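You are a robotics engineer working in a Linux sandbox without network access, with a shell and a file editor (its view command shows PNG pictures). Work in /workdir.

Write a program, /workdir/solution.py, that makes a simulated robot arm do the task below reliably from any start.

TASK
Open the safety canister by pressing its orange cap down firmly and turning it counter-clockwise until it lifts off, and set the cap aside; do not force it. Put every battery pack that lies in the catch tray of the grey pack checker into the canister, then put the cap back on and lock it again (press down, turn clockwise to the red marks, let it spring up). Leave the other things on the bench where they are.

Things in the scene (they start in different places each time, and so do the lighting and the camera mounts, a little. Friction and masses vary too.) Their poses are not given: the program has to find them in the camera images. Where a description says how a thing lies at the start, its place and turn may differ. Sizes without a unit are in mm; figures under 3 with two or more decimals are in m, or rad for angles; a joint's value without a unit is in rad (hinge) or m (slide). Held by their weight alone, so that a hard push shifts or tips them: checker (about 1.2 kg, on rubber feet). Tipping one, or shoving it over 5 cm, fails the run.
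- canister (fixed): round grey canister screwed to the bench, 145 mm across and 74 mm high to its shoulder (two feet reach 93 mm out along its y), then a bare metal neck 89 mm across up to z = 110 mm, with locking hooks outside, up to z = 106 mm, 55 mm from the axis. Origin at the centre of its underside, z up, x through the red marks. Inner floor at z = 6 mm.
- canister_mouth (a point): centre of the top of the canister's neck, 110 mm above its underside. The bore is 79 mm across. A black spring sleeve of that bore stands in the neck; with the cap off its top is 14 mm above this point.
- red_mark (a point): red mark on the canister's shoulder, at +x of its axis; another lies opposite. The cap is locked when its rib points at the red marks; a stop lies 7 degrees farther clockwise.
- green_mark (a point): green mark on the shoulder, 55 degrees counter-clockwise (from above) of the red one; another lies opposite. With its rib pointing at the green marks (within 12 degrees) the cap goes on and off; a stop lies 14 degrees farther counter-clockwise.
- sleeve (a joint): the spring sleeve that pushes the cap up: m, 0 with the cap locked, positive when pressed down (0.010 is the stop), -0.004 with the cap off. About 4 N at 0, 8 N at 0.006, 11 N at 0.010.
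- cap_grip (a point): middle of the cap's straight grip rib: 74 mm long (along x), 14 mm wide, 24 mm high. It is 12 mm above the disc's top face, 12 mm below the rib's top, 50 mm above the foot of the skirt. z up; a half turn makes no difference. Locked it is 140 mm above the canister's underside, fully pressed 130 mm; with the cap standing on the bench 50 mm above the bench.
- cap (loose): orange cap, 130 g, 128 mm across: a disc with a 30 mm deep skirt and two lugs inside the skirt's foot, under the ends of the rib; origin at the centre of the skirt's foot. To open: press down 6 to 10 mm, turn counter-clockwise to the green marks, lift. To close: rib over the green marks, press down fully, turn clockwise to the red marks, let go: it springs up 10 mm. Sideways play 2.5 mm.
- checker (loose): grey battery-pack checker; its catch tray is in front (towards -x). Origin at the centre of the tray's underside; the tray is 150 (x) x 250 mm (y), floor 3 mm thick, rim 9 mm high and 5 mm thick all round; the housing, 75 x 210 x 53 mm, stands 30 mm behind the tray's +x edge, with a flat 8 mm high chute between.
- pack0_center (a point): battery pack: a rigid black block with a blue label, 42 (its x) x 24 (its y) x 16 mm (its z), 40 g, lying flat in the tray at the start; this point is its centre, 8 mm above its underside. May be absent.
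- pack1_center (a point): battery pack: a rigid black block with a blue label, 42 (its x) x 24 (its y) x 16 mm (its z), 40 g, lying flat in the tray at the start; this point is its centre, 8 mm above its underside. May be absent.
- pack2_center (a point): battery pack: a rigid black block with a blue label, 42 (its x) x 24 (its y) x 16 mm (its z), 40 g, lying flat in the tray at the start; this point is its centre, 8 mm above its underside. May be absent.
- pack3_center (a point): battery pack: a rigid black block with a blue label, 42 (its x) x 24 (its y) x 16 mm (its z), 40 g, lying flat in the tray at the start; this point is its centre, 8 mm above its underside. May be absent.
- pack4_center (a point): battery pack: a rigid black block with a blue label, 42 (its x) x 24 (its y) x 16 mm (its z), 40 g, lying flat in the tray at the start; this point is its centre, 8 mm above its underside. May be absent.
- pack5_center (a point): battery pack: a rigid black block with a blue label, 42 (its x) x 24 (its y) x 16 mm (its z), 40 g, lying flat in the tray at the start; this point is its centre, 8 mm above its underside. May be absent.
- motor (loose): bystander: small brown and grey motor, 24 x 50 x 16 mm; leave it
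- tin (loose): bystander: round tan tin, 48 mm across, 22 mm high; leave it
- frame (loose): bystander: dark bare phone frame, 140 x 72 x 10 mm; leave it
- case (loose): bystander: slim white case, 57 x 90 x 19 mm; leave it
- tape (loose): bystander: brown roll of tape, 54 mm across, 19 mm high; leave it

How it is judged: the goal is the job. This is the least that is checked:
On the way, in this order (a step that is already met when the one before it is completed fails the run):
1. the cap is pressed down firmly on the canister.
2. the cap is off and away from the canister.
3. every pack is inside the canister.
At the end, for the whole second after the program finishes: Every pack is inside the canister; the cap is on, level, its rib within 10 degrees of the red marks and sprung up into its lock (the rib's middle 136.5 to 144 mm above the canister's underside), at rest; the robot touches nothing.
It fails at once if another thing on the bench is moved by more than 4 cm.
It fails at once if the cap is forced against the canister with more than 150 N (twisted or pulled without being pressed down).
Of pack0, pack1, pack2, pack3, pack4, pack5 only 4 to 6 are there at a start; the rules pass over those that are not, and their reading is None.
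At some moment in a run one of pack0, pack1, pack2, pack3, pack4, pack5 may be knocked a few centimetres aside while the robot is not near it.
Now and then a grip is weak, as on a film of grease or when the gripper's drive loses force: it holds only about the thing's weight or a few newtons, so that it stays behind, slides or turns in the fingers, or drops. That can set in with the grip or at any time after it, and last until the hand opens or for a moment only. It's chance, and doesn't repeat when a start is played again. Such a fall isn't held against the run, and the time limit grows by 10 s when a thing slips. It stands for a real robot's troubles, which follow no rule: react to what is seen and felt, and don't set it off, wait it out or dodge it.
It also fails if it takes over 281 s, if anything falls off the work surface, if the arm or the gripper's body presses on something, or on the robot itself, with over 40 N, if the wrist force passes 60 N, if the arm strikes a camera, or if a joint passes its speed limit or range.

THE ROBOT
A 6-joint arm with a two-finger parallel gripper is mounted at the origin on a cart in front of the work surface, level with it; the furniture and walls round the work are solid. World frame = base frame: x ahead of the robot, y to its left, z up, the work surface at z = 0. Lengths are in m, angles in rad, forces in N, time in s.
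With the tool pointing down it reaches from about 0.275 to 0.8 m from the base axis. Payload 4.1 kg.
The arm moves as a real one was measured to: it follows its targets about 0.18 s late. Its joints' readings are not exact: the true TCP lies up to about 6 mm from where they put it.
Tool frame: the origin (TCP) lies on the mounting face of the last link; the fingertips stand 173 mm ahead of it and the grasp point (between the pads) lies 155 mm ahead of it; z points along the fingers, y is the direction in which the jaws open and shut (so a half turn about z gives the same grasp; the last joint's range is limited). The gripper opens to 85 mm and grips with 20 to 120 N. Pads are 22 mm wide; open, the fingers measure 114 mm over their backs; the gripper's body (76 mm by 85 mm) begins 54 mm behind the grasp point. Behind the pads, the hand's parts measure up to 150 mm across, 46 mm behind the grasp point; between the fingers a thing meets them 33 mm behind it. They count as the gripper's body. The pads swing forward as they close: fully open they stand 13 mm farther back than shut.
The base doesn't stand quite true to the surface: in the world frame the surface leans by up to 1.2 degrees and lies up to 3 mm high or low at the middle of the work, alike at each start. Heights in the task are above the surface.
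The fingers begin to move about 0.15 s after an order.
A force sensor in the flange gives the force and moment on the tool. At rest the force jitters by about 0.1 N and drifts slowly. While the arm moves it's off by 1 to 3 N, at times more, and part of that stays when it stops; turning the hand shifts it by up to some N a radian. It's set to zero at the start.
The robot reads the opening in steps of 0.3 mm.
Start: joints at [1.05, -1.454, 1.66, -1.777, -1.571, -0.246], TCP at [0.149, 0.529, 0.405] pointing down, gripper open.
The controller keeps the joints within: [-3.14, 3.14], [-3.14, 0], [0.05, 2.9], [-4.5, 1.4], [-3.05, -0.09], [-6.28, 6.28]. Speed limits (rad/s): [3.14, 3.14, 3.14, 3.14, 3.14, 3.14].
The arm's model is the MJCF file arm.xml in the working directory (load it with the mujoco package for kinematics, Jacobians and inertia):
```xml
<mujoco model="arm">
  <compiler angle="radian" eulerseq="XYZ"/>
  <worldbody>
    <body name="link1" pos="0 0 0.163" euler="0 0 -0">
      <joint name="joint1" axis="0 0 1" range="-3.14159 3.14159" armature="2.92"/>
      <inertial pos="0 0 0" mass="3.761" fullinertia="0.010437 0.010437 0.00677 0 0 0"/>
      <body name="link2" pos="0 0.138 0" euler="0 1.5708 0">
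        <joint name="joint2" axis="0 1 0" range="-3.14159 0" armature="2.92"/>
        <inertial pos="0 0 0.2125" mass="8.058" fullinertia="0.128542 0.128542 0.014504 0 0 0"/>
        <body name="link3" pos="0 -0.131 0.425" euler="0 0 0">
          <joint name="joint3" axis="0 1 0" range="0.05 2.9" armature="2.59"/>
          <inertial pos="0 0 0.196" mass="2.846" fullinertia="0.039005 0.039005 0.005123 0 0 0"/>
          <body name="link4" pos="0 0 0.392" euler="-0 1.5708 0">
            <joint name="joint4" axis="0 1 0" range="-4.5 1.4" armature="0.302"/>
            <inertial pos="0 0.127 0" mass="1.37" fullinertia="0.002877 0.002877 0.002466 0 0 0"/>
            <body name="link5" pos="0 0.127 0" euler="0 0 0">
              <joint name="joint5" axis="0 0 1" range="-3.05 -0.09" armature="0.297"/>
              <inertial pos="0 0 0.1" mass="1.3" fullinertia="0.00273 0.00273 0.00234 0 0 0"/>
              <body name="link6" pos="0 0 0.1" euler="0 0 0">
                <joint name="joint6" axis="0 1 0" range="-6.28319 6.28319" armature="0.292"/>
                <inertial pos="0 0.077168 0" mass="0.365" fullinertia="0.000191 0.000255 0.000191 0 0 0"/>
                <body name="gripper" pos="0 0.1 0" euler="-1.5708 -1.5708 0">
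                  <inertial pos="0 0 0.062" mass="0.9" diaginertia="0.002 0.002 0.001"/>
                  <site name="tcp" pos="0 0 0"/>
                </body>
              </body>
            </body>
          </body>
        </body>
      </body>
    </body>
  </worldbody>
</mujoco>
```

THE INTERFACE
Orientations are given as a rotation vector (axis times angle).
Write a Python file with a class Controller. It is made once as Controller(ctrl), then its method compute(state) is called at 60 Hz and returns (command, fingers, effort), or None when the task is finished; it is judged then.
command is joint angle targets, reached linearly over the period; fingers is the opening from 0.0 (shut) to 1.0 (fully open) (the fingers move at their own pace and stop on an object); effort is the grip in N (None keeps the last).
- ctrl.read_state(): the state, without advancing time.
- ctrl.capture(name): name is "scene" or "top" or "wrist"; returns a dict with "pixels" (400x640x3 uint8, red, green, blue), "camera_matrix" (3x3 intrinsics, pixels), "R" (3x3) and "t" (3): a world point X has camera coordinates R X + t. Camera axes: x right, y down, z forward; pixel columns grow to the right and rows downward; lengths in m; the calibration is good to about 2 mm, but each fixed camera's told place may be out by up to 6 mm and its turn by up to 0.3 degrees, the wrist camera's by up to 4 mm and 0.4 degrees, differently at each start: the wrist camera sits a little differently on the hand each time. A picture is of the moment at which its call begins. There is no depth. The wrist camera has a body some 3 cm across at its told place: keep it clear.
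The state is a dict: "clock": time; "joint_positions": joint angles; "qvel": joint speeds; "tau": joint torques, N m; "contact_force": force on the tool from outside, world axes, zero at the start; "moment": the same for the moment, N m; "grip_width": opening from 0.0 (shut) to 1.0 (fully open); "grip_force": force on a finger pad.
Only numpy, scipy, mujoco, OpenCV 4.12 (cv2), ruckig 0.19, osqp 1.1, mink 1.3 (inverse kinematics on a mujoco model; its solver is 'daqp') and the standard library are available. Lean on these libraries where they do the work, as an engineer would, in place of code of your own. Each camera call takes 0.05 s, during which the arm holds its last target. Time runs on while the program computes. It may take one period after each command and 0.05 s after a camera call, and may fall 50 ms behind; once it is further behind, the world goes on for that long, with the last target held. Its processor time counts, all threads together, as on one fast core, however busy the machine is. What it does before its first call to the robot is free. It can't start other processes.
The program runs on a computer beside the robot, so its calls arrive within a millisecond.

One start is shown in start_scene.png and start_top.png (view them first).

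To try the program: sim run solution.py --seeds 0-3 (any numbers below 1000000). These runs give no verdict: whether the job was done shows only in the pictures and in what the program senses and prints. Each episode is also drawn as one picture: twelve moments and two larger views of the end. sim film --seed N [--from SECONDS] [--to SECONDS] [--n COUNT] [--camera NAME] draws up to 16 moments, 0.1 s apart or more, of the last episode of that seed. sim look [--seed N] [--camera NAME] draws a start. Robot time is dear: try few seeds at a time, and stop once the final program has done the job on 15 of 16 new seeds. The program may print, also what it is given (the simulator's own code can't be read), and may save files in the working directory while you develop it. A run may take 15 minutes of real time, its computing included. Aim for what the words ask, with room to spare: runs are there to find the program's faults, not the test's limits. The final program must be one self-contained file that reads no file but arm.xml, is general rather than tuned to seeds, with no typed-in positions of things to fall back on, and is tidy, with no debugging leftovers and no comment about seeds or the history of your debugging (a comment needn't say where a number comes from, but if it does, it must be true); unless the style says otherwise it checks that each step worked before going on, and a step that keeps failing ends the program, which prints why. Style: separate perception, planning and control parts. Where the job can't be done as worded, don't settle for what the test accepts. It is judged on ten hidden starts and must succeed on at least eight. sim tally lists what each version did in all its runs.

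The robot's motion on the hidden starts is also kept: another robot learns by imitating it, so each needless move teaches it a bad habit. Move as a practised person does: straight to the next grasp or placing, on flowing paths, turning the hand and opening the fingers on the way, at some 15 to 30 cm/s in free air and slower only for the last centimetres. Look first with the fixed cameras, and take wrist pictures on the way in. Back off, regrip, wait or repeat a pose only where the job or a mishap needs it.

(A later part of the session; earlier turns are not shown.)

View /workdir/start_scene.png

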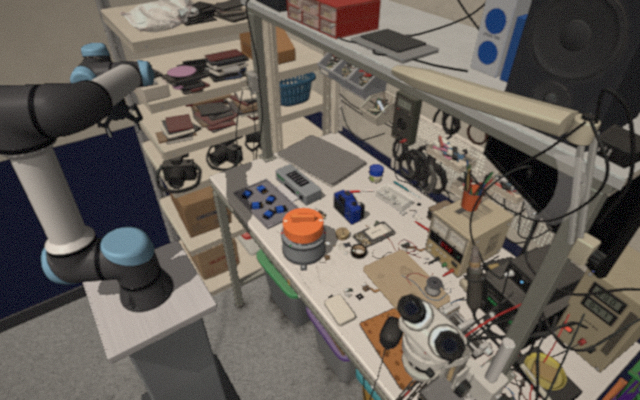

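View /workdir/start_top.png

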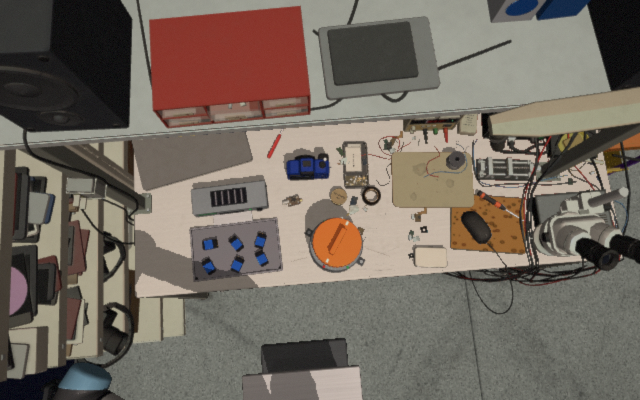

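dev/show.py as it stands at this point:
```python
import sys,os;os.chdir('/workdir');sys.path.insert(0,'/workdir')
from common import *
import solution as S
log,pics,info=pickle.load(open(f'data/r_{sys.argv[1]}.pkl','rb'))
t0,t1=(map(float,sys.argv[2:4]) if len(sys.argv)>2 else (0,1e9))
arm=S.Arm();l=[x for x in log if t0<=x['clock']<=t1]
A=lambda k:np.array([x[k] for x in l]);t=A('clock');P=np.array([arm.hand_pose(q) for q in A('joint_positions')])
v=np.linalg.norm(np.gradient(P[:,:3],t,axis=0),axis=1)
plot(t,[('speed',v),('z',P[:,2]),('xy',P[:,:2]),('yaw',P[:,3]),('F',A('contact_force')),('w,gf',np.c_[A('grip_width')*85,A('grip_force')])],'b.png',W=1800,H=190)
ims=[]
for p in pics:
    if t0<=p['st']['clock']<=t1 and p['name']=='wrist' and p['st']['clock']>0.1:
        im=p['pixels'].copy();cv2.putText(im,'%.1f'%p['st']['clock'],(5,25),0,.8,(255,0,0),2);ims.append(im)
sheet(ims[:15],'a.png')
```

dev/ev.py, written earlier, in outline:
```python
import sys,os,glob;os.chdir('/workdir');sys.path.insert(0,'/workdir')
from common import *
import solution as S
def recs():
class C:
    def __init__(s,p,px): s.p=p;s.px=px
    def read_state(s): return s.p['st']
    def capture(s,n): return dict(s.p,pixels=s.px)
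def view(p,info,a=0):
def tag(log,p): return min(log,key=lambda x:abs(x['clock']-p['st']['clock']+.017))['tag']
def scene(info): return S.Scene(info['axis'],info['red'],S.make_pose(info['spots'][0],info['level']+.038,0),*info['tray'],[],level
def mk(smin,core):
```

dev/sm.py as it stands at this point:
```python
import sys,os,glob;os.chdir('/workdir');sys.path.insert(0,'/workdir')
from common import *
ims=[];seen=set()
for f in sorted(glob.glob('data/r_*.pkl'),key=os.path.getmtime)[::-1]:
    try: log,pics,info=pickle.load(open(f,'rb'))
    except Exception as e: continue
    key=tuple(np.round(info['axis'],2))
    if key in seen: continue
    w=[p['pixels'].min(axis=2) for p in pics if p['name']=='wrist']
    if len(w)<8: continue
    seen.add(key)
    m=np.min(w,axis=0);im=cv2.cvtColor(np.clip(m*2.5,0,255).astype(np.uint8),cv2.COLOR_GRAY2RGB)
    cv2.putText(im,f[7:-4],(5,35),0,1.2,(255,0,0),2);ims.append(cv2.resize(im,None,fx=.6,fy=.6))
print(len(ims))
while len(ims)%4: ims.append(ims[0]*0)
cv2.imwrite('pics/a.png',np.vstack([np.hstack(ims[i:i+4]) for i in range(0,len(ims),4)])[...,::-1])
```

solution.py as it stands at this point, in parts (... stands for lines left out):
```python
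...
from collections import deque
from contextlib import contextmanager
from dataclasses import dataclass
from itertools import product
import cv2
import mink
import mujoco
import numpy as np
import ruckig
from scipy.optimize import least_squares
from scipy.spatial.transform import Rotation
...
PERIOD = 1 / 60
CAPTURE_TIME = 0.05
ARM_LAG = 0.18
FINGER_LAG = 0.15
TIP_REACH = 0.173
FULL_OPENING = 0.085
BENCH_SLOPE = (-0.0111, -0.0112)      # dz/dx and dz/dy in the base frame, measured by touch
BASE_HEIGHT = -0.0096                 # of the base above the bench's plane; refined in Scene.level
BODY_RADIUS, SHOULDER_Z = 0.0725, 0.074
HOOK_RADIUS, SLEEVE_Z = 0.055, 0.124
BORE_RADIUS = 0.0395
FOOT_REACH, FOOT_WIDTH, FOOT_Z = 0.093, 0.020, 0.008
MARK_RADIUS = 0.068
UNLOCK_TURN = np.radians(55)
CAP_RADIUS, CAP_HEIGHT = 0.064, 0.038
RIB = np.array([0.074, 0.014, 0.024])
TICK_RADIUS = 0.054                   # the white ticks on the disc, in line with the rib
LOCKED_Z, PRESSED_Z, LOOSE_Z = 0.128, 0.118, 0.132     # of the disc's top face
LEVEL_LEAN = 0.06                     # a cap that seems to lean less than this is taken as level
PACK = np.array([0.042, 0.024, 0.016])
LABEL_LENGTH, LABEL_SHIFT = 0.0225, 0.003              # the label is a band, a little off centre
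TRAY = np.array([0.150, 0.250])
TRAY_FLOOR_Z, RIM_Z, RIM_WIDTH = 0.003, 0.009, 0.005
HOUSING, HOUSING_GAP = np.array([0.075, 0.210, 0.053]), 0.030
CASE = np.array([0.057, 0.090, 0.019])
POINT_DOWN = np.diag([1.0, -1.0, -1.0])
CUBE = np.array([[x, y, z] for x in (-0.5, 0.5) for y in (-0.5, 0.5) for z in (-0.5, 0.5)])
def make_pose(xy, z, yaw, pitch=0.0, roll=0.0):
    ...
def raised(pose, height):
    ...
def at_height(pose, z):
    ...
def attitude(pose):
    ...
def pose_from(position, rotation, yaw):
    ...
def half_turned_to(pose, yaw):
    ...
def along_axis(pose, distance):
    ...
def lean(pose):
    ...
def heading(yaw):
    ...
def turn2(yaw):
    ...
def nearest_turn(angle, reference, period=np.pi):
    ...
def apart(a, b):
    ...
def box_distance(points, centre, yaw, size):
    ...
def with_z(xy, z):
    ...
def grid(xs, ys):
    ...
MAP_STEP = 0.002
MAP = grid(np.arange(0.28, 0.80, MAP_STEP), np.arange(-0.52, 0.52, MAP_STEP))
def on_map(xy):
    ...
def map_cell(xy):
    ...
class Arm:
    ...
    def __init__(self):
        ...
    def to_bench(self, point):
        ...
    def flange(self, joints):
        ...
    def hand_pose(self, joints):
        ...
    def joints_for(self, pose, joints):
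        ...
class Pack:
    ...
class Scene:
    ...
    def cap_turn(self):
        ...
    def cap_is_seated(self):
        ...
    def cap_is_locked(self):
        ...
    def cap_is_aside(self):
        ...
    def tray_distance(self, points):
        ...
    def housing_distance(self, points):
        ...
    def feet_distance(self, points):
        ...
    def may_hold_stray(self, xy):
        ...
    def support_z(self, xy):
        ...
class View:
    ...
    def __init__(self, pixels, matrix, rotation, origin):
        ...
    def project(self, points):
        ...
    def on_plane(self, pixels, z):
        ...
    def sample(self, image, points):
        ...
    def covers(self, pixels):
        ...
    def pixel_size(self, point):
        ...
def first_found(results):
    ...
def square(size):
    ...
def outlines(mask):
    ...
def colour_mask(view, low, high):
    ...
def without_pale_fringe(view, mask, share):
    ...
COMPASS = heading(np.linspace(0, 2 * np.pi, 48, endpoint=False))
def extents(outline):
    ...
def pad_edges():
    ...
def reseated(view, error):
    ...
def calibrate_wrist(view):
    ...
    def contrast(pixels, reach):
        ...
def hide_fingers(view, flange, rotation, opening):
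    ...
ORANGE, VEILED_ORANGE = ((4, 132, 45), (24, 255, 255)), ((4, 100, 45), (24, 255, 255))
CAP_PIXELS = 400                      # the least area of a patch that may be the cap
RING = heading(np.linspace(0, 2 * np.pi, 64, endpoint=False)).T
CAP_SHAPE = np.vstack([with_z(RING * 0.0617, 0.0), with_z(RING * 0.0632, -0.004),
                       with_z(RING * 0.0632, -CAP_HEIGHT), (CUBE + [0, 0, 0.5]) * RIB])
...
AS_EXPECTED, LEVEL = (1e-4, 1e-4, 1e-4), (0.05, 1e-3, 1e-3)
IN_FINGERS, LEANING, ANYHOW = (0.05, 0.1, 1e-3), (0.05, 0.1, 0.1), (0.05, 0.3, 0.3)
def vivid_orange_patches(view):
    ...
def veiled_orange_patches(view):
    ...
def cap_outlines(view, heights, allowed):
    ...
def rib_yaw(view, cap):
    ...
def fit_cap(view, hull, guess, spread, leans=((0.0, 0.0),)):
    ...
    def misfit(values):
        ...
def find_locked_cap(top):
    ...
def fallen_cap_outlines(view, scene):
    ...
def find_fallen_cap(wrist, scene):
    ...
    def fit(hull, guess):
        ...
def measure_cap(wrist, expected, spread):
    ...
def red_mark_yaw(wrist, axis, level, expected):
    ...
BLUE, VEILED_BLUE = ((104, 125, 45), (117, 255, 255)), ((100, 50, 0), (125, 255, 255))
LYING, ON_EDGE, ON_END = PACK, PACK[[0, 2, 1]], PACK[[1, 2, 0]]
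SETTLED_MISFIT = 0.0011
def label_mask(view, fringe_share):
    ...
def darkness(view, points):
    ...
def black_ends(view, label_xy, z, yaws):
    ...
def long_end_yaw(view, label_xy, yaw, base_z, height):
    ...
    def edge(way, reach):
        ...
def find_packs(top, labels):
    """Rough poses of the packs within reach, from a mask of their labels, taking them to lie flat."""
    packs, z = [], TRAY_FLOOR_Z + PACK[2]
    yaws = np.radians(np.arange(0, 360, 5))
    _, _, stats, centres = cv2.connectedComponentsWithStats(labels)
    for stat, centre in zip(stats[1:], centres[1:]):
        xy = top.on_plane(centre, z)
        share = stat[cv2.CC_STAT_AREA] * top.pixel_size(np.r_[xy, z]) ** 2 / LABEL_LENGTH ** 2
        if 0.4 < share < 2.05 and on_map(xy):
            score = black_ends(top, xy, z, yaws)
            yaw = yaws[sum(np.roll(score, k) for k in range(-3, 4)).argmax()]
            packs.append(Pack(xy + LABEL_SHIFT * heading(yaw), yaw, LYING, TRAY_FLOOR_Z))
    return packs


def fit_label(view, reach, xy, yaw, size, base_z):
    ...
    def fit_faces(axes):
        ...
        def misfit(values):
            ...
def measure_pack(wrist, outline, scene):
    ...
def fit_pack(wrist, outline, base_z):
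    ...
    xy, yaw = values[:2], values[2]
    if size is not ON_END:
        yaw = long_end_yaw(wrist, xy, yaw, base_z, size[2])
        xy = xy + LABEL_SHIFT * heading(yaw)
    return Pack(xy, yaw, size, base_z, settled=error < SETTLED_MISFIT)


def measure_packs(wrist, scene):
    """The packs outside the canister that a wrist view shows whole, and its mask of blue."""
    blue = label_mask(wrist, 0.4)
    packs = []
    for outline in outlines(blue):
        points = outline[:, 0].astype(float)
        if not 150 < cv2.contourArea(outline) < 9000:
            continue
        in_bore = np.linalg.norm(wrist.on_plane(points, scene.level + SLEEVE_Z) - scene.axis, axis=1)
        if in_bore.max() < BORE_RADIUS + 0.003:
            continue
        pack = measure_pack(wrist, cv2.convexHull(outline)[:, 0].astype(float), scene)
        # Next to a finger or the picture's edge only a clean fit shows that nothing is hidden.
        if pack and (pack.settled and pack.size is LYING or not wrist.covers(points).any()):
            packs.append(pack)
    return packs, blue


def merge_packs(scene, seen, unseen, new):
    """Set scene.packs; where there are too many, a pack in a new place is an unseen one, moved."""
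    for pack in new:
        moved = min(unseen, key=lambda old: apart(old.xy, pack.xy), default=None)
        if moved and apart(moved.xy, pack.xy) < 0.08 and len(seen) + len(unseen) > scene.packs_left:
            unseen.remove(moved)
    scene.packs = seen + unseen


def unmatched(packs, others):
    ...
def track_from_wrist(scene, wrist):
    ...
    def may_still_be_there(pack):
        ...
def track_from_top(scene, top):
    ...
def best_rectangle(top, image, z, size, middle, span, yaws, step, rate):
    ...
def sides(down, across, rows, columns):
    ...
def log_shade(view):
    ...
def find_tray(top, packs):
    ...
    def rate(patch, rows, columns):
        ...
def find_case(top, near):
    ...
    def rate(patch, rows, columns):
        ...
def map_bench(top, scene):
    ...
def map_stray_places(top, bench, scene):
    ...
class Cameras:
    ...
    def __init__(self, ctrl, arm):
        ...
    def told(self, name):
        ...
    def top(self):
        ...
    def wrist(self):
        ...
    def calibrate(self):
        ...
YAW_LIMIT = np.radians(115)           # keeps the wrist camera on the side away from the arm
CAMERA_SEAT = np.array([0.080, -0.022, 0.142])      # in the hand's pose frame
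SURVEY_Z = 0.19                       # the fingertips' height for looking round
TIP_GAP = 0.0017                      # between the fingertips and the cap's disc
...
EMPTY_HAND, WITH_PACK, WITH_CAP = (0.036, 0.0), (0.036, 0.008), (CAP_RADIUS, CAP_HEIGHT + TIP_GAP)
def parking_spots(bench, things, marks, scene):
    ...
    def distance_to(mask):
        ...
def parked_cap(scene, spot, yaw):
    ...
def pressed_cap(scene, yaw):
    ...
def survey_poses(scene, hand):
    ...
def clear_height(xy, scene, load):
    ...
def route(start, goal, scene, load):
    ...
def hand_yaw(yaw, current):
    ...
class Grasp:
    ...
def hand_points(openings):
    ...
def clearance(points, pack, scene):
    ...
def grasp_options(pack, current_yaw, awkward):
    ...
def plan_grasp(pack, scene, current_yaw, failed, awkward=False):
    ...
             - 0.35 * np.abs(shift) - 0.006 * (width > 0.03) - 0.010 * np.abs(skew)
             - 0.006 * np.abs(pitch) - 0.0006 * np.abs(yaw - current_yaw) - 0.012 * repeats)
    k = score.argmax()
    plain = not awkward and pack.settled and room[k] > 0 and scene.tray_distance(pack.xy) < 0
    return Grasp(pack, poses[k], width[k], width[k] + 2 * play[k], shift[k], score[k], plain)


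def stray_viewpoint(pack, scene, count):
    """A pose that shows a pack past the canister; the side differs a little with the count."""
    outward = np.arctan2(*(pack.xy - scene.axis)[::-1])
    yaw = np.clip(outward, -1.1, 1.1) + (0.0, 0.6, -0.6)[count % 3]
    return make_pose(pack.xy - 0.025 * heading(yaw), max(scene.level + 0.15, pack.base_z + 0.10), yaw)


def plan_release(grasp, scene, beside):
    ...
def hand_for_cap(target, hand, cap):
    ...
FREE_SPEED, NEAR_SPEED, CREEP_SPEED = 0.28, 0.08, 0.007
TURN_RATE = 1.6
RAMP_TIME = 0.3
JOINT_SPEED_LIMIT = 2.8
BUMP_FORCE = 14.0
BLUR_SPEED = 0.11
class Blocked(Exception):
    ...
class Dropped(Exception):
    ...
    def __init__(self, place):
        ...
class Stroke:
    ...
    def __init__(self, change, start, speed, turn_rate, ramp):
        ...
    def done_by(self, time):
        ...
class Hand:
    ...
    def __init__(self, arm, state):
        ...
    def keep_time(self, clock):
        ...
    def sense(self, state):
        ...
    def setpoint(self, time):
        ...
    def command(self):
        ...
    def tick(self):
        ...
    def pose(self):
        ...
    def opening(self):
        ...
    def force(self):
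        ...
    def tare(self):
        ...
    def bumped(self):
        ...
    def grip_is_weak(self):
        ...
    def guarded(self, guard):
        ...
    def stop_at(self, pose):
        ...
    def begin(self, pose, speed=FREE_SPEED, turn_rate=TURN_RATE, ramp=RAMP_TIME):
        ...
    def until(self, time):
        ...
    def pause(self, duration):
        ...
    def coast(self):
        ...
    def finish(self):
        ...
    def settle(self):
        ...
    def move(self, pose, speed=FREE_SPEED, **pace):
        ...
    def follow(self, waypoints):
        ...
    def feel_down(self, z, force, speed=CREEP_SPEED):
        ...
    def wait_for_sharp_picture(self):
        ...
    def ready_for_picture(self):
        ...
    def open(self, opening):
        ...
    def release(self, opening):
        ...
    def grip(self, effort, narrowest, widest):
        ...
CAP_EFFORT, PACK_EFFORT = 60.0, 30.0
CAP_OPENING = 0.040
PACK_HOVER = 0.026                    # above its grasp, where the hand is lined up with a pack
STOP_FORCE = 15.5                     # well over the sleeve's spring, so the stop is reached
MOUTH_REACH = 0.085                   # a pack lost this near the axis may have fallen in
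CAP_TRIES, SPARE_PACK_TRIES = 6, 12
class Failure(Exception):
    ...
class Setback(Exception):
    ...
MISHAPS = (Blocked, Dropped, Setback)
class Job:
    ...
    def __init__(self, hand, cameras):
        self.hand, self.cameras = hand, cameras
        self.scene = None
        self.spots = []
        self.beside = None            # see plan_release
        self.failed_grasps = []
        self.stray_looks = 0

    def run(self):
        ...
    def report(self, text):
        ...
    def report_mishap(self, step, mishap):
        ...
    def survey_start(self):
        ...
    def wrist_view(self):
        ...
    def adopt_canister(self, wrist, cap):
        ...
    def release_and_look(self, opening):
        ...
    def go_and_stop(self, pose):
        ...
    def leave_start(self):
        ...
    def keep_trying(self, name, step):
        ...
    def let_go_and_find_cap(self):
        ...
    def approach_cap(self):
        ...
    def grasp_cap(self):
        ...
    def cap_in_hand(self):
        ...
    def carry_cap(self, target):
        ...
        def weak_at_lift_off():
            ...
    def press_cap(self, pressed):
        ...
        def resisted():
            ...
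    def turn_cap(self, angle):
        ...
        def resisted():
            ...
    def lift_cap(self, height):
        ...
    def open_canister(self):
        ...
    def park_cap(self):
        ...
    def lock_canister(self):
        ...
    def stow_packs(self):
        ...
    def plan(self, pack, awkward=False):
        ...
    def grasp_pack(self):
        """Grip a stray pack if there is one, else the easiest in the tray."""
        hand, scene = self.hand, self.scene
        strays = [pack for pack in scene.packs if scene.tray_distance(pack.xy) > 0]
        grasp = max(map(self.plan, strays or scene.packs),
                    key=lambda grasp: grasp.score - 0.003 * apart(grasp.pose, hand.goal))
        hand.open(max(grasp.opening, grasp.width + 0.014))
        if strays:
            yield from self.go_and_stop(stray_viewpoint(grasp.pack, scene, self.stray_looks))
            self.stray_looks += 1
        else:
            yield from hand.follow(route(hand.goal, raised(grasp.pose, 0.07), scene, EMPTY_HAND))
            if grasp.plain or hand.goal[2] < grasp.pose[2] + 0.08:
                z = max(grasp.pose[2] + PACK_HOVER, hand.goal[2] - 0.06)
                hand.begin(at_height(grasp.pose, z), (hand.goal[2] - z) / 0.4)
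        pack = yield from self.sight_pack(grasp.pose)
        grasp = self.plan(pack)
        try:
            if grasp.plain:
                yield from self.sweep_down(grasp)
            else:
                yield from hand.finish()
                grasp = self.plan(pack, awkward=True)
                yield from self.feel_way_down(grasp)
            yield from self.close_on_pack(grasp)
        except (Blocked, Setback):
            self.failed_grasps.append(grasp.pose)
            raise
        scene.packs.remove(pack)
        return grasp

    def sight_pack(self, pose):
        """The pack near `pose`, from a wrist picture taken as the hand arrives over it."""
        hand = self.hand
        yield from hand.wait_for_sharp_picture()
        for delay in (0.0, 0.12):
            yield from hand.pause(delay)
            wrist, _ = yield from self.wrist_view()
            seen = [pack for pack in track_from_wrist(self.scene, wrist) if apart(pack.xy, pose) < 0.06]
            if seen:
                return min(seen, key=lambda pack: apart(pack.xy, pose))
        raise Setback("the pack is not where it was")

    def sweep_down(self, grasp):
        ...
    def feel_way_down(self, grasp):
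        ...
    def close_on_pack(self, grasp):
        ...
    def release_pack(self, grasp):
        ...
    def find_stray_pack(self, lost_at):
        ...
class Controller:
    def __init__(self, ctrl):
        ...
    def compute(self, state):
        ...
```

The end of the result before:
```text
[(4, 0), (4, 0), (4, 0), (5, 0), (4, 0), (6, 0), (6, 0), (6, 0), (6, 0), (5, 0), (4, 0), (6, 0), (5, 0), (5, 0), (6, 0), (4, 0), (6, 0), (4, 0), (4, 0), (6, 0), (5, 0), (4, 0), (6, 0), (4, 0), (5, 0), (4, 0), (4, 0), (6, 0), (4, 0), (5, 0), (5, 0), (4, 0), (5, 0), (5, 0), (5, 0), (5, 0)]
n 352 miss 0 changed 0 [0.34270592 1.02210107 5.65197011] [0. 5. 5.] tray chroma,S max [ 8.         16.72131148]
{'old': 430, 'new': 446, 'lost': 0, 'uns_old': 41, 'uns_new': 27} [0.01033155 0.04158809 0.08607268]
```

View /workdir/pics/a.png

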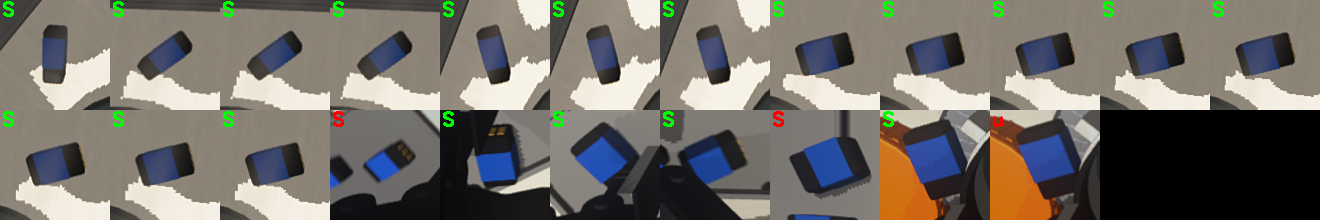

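```bash
cd /workdir && python dev/mk.py dev/inj_pack.py && sim run dev/rec.py --seeds 19
```

```text
seed 19: ran (59.53 s, 0.18 s of it while the program computed)
  peaks (forces smoothed over 0.04 s; joint_speed as a share of its limit): {'wrist_N': 20.49, 'joint_speed': 0.53}
  printed:
       0.0 s  4 packs lie in the tray
       feel True from 121.9 moved 2.4
       feel True from 42.4 moved 3.2
       9.6 s  the cap is off and set aside
       INJECT pack 14.7 d 128 z 142
      15.2 s  could not stow a pack: dropped
       grasp d=112 [0.042 0.024 0.016] 0 True w 24 sh 0 [-14.  18.] score 10.9
       feel False from 27.7 moved 21.6
       INJECT pack 22.2 d 113 z 61
      22.7 s  could not stow a pack: dropped
       grasp d=179 [0.042 0.024 0.016] 0 True w 24 sh 0 [-18.  18.] score 10.4
       feel False from 27.7 moved 21.6
       INJECT pack 31.2 d 100 z 147
      31.6 s  could not stow a pack: dropped
       grasp d=42 [0.042 0.024 0.016] 124 True w 24 sh 0 [-24.   0.] score 13.0
       feel False from 151.7 moved 24.0
      46.2 s  could not stow a pack: the pack is not where it was
      47.3 s  could not stow a pack: the pack is not where it was
      48.4 s  could not stow a pack: the pack is not where it was
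      49.5 s  could not stow a pack: the pack is not where it was
      50.6 s  could not stow a pack: the pack is not where it was
      51.7 s  could not stow a pack: the pack is not where it was
      52.8 s  could not stow a pack: the pack is not where it was
      53.9 s  could not stow a pack: the pack is not where it was
      55.0 s  could not stow a pack: the pack is not where it was
      56.1 s  could not stow a pack: the pack is not where it was
      57.2 s  could not stow a pack: the pack is not where it was
      58.1 s  giving up: the packs could not all be stowed
    rec 2221025
    level -0.3 shift [ -0.3 -10.9] cap dz -90.2 dyaw 55.0 dxy 171.0
seed 19 drawn, picture: /workdir/pics/film_70_19.png
1 run
```

```bash
cd /workdir/dev && python show.py 2221025 31 49
```

View /workdir/pics/a.png

View /workdir/pics/film_70_19.png

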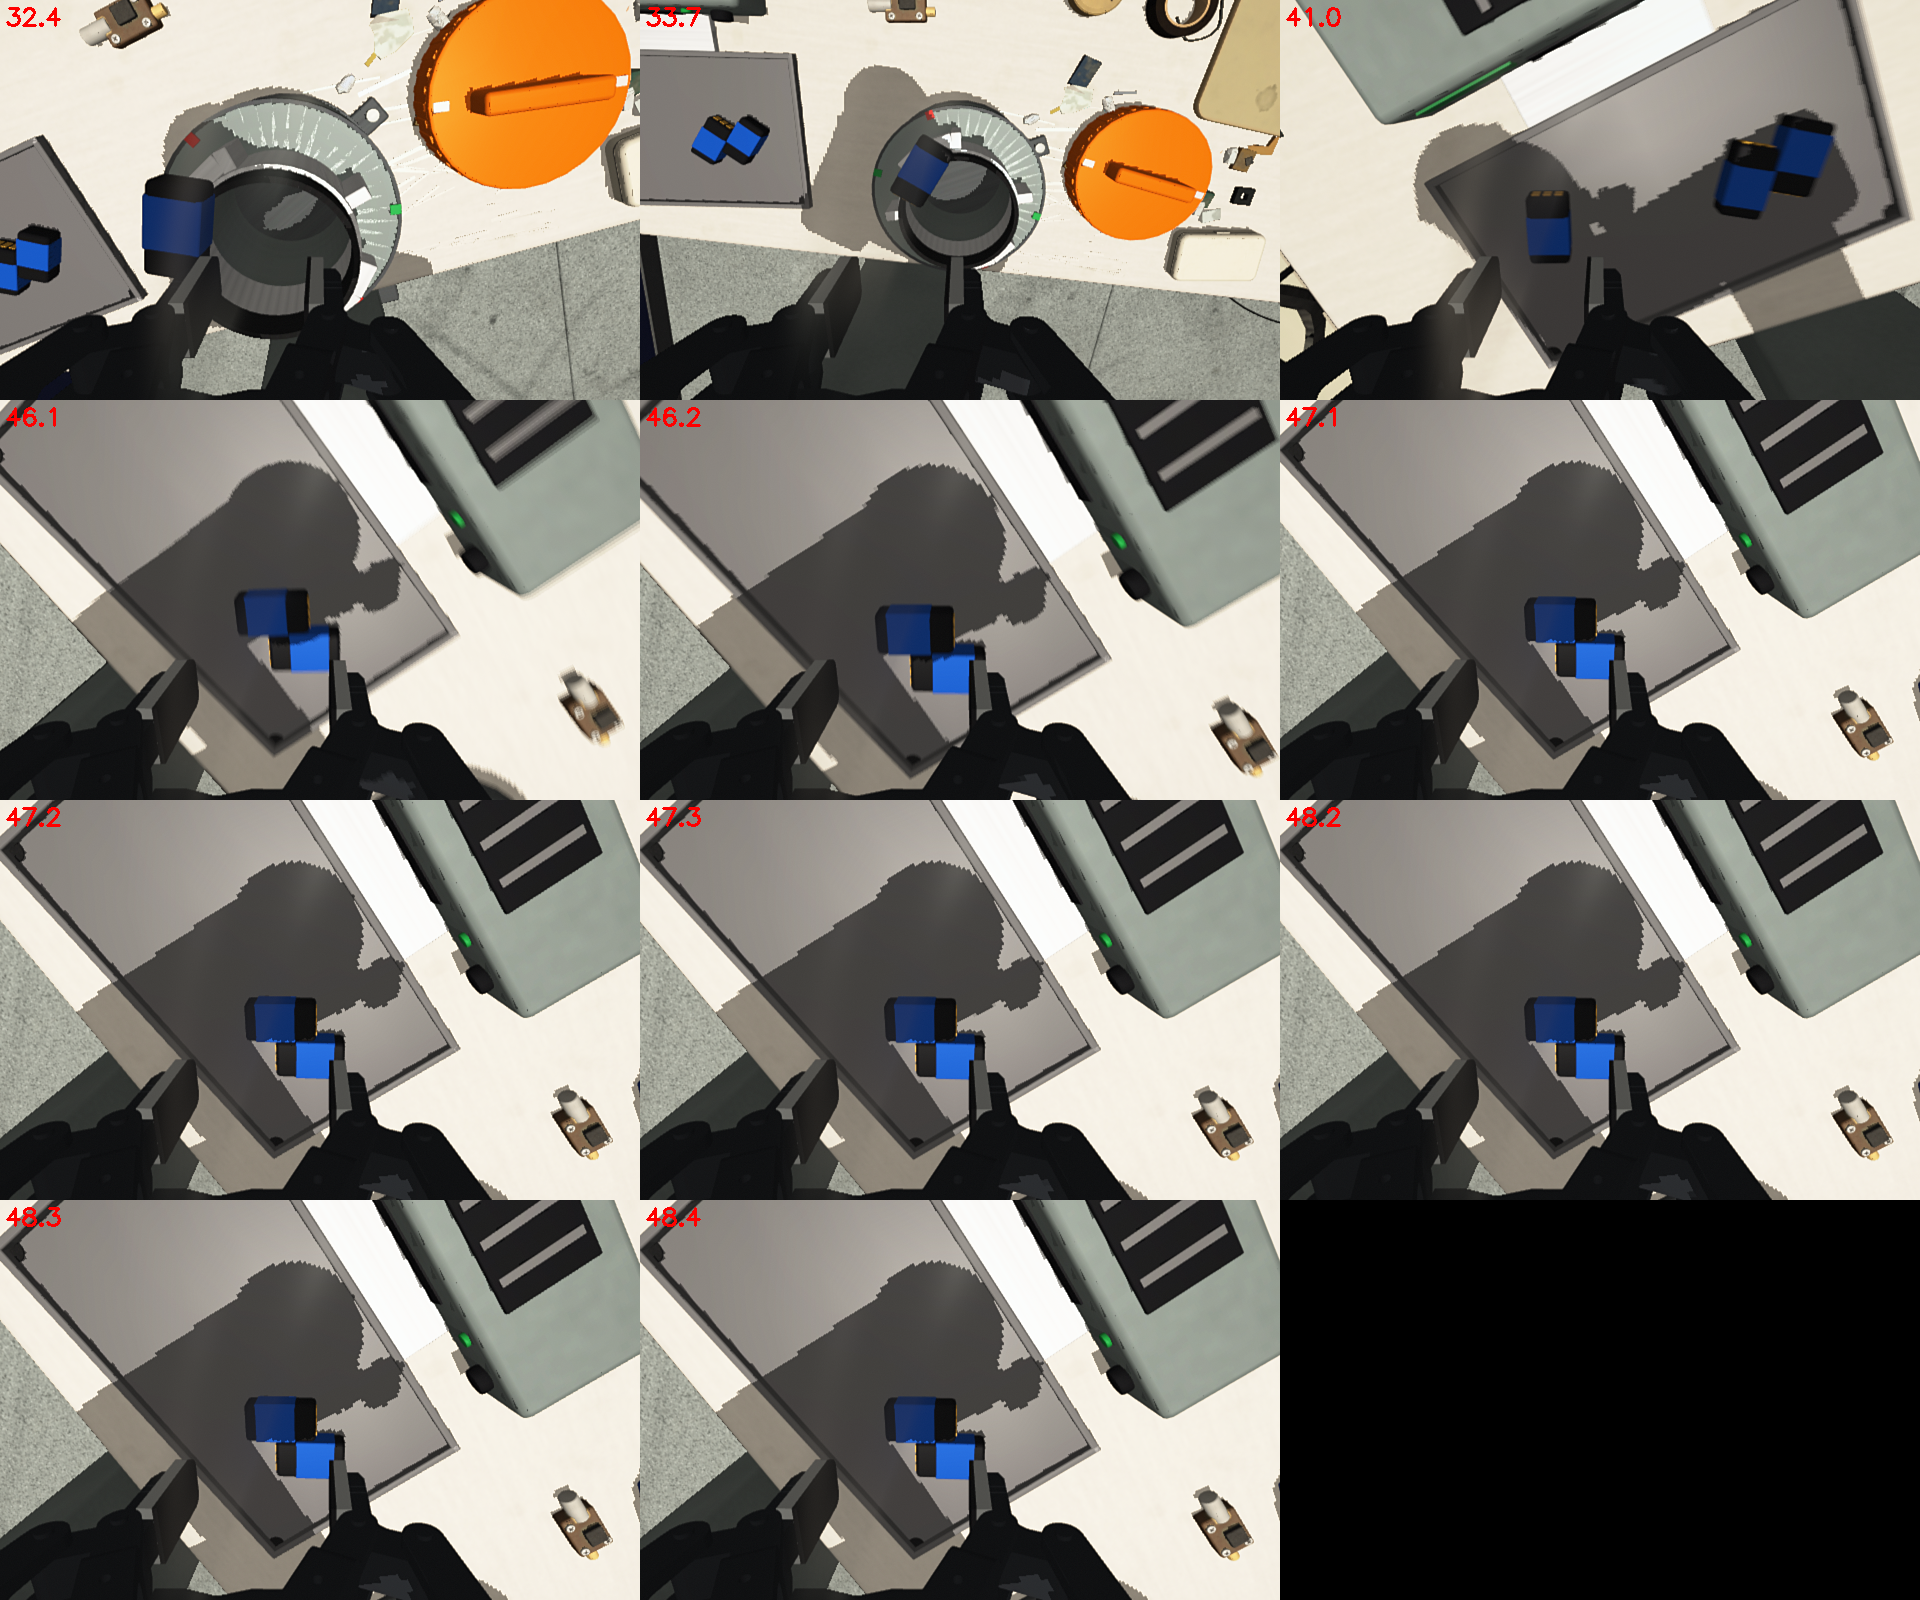

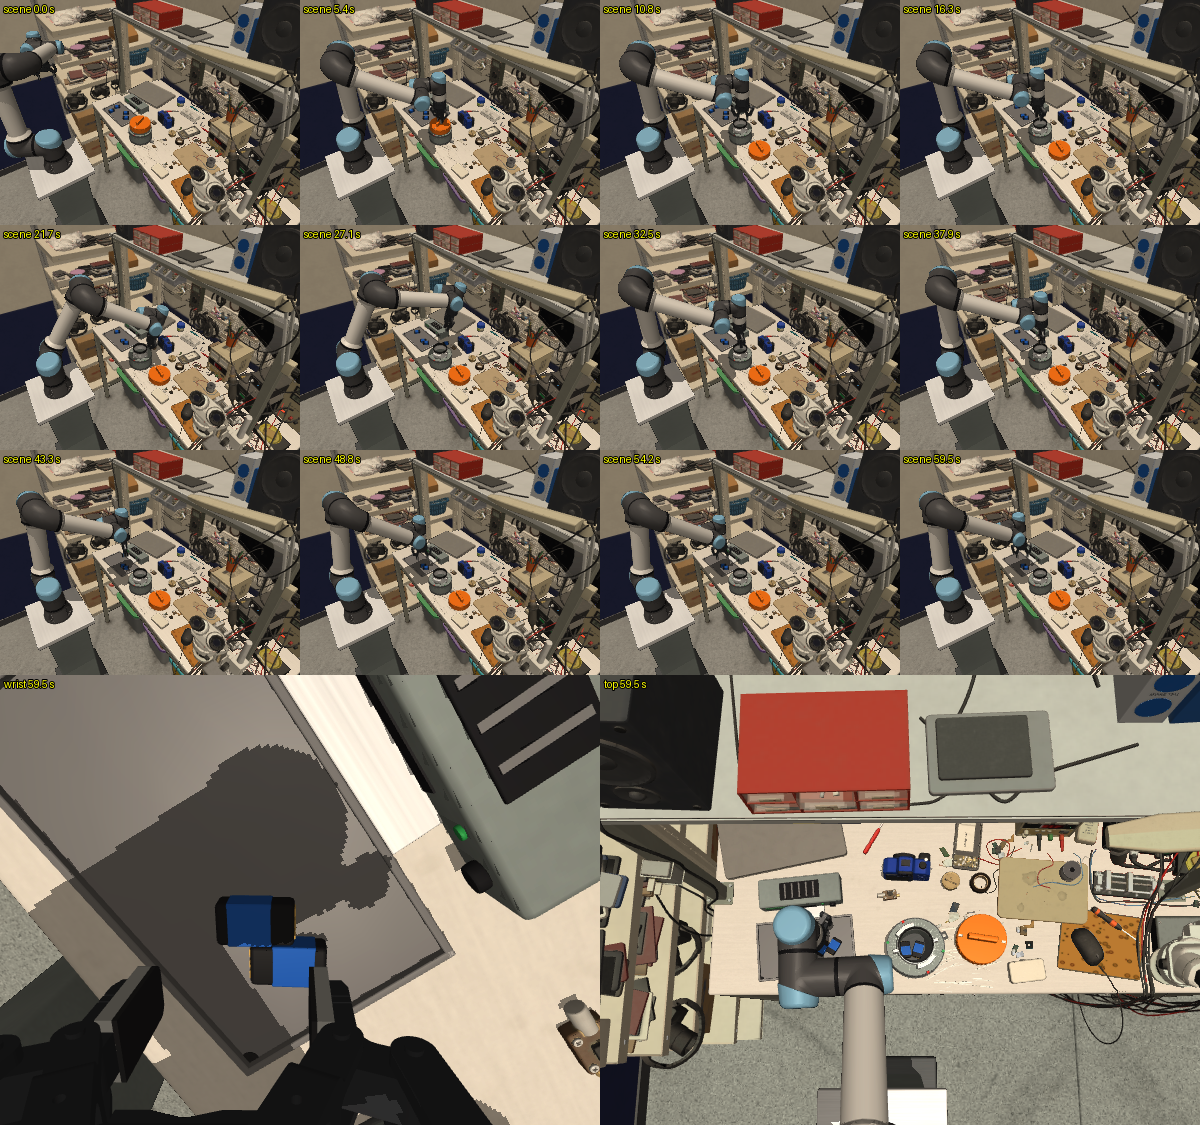

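```bash
cd /workdir && cat > dev/ed5.py <<'EOF'
p='/workdir/solution.py'
s=open(p).read()
def rep(a,b):
    global s
    assert s.count(a)==1,(a,s.count(a))
    s=s.replace(a,b)
def between(a,b,new):
    global s
    assert s.count(a)==1 and s.count(b)==1
    s=s[:s.index(a)]+new+s[s.index(b):]
between("def measure_packs(","def merge_packs(",'''def best_cut(outline):
    """The two parts of the straight cut through an outline that leaves them most compact."""
    def cost(parts):
        hulls = [cv2.convexHull(part) for part in parts]
        return sum(cv2.contourArea(hull) + cv2.arcLength(hull, True) ** 2 / 50 for hull in hulls)

    cuts = []
    for along in (outline @ COMPASS[:, :24]).T:
        for limit in along.min() + np.ptp(along) * np.linspace(0.32, 0.68, 9):
            cuts.append((outline[along < limit], outline[along >= limit]))
    return min(cuts, key=cost)


def packs_in_patch(wrist, outline, scene):
    """The packs that make up a blue patch: one, or several whose labels touch."""
    pack = measure_pack(wrist, cv2.convexHull(outline)[:, 0].astype(float), scene)
    flat = wrist.on_plane(cv2.convexHull(outline)[:, 0], scene.level + TRAY_FLOOR_Z + PACK[2])
    labels = cv2.contourArea(flat.astype(np.float32)) / (LABEL_LENGTH * PACK[1])
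    if not (pack and pack.settled) and 1.7 < labels < 5.5:
        packs = [found for part in best_cut(outline) for found in packs_in_patch(wrist, part, scene)]
        if any(found.settled and found.size is LYING for found in packs):
            return packs
    # Next to a finger or the picture's edge only a clean fit shows that nothing is hidden.
    if pack and (pack.settled and pack.size is LYING or not wrist.covers(outline).any()):
        return [pack]
    return []


def measure_packs(wrist, scene):
    """The packs outside the canister that a wrist view shows whole, and its mask of blue."""
    blue = label_mask(wrist, 0.4)
    packs = []
    for outline in (outline[:, 0] for outline in outlines(blue)):
        at_mouth = wrist.on_plane(outline, scene.level + SLEEVE_Z)
        in_bore = np.linalg.norm(at_mouth - scene.axis, axis=1).max() < BORE_RADIUS + 0.003
        if 150 < cv2.contourArea(outline) < 9000 and not in_bore:
            packs += packs_in_patch(wrist, outline, scene)
    return packs, blue


''')
rep('''    """Rough poses of the packs within reach, from a mask of their labels, taking them to lie flat."""''',
    '''    """Rough poses of the packs within reach, from a mask of labels; they are taken to lie flat."""''')
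rep('''def stray_viewpoint(pack, scene, count):''','''def viewpoint(pack, scene, count):''')
rep('''        if strays:
            yield from self.go_and_stop(stray_viewpoint(grasp.pack, scene, self.stray_looks))
            self.stray_looks += 1
''','''        if strays or self.sighting_failed:
            yield from self.go_and_stop(viewpoint(grasp.pack, scene, self.extra_looks))
            self.extra_looks += 1
''')
rep('''        self.stray_looks = 0
''','''        self.extra_looks, self.sighting_failed = 0, False
''')
rep('''            if seen:
                return min(seen''','''            self.sighting_failed = not seen
            if seen:
                return min(seen''')
open(p,'w').write(s)
EOF
python dev/ed5.py && awk 'length>104{print FILENAME": "FNR}' solution.py; cd dev && cat > ev10.py <<'EOF'
from ev import *
import time
BC=S.best_cut;calls=[]
def bc(o): t=time.process_time();r=BC(o);calls.append((time.process_time()-t,o));return r
S.best_cut=bc
ims=[];tt=[];n=0
for fn in sorted(glob.glob('data/r_*.pkl'))[::-1]:
    try: log,pics,info=pickle.load(open(fn,'rb'));info['tray'];info['spots']
    except Exception: continue
    sc=scene(info)
    for p in pics:
        if p['name']!='wrist' or p['st']['clock']<1 or 'pack' not in tag(log,p) or fn[7:-4]=='2221025' and p['st']['clock']>47.15: continue
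        w,h=view(p,info);calls.clear();t=time.process_time();ps=S.measure_packs(w,sc)[0];t=time.process_time()-t;n+=1
        if calls:
            tt.append((t,calls[0][0]));im=w.pixels.copy()
            for q in ps:
                c=S.with_z(q.xy+(np.array([[-1,-1],[1,-1],[1,1],[-1,1]])*q.size[:2]/2)@S.turn2(q.yaw).T,q.base_z+q.size[2])
                cv2.polylines(im,[w.project(c).round().astype(np.int32)],True,(0,255,0) if q.settled else (255,0,0))
            c=cv2.getRectSubPix(im,(200,200),tuple(map(float,calls[0][1].mean(axis=0))));cv2.putText(c,fn[7:-4]+' %.1f'%p['st']['clock'],(2,15),0,.5,(255,0,255),2);ims.append(c)
print(n,len(ims),np.percentile(tt,[50,100],axis=0));sheet(ims[:48],'a.png',8)
EOF
python ev10.py
```

View /workdir/pics/a.png

```text
324 41 [[0.04420813 0.00631597]
 [0.11683057 0.01021875]]
```

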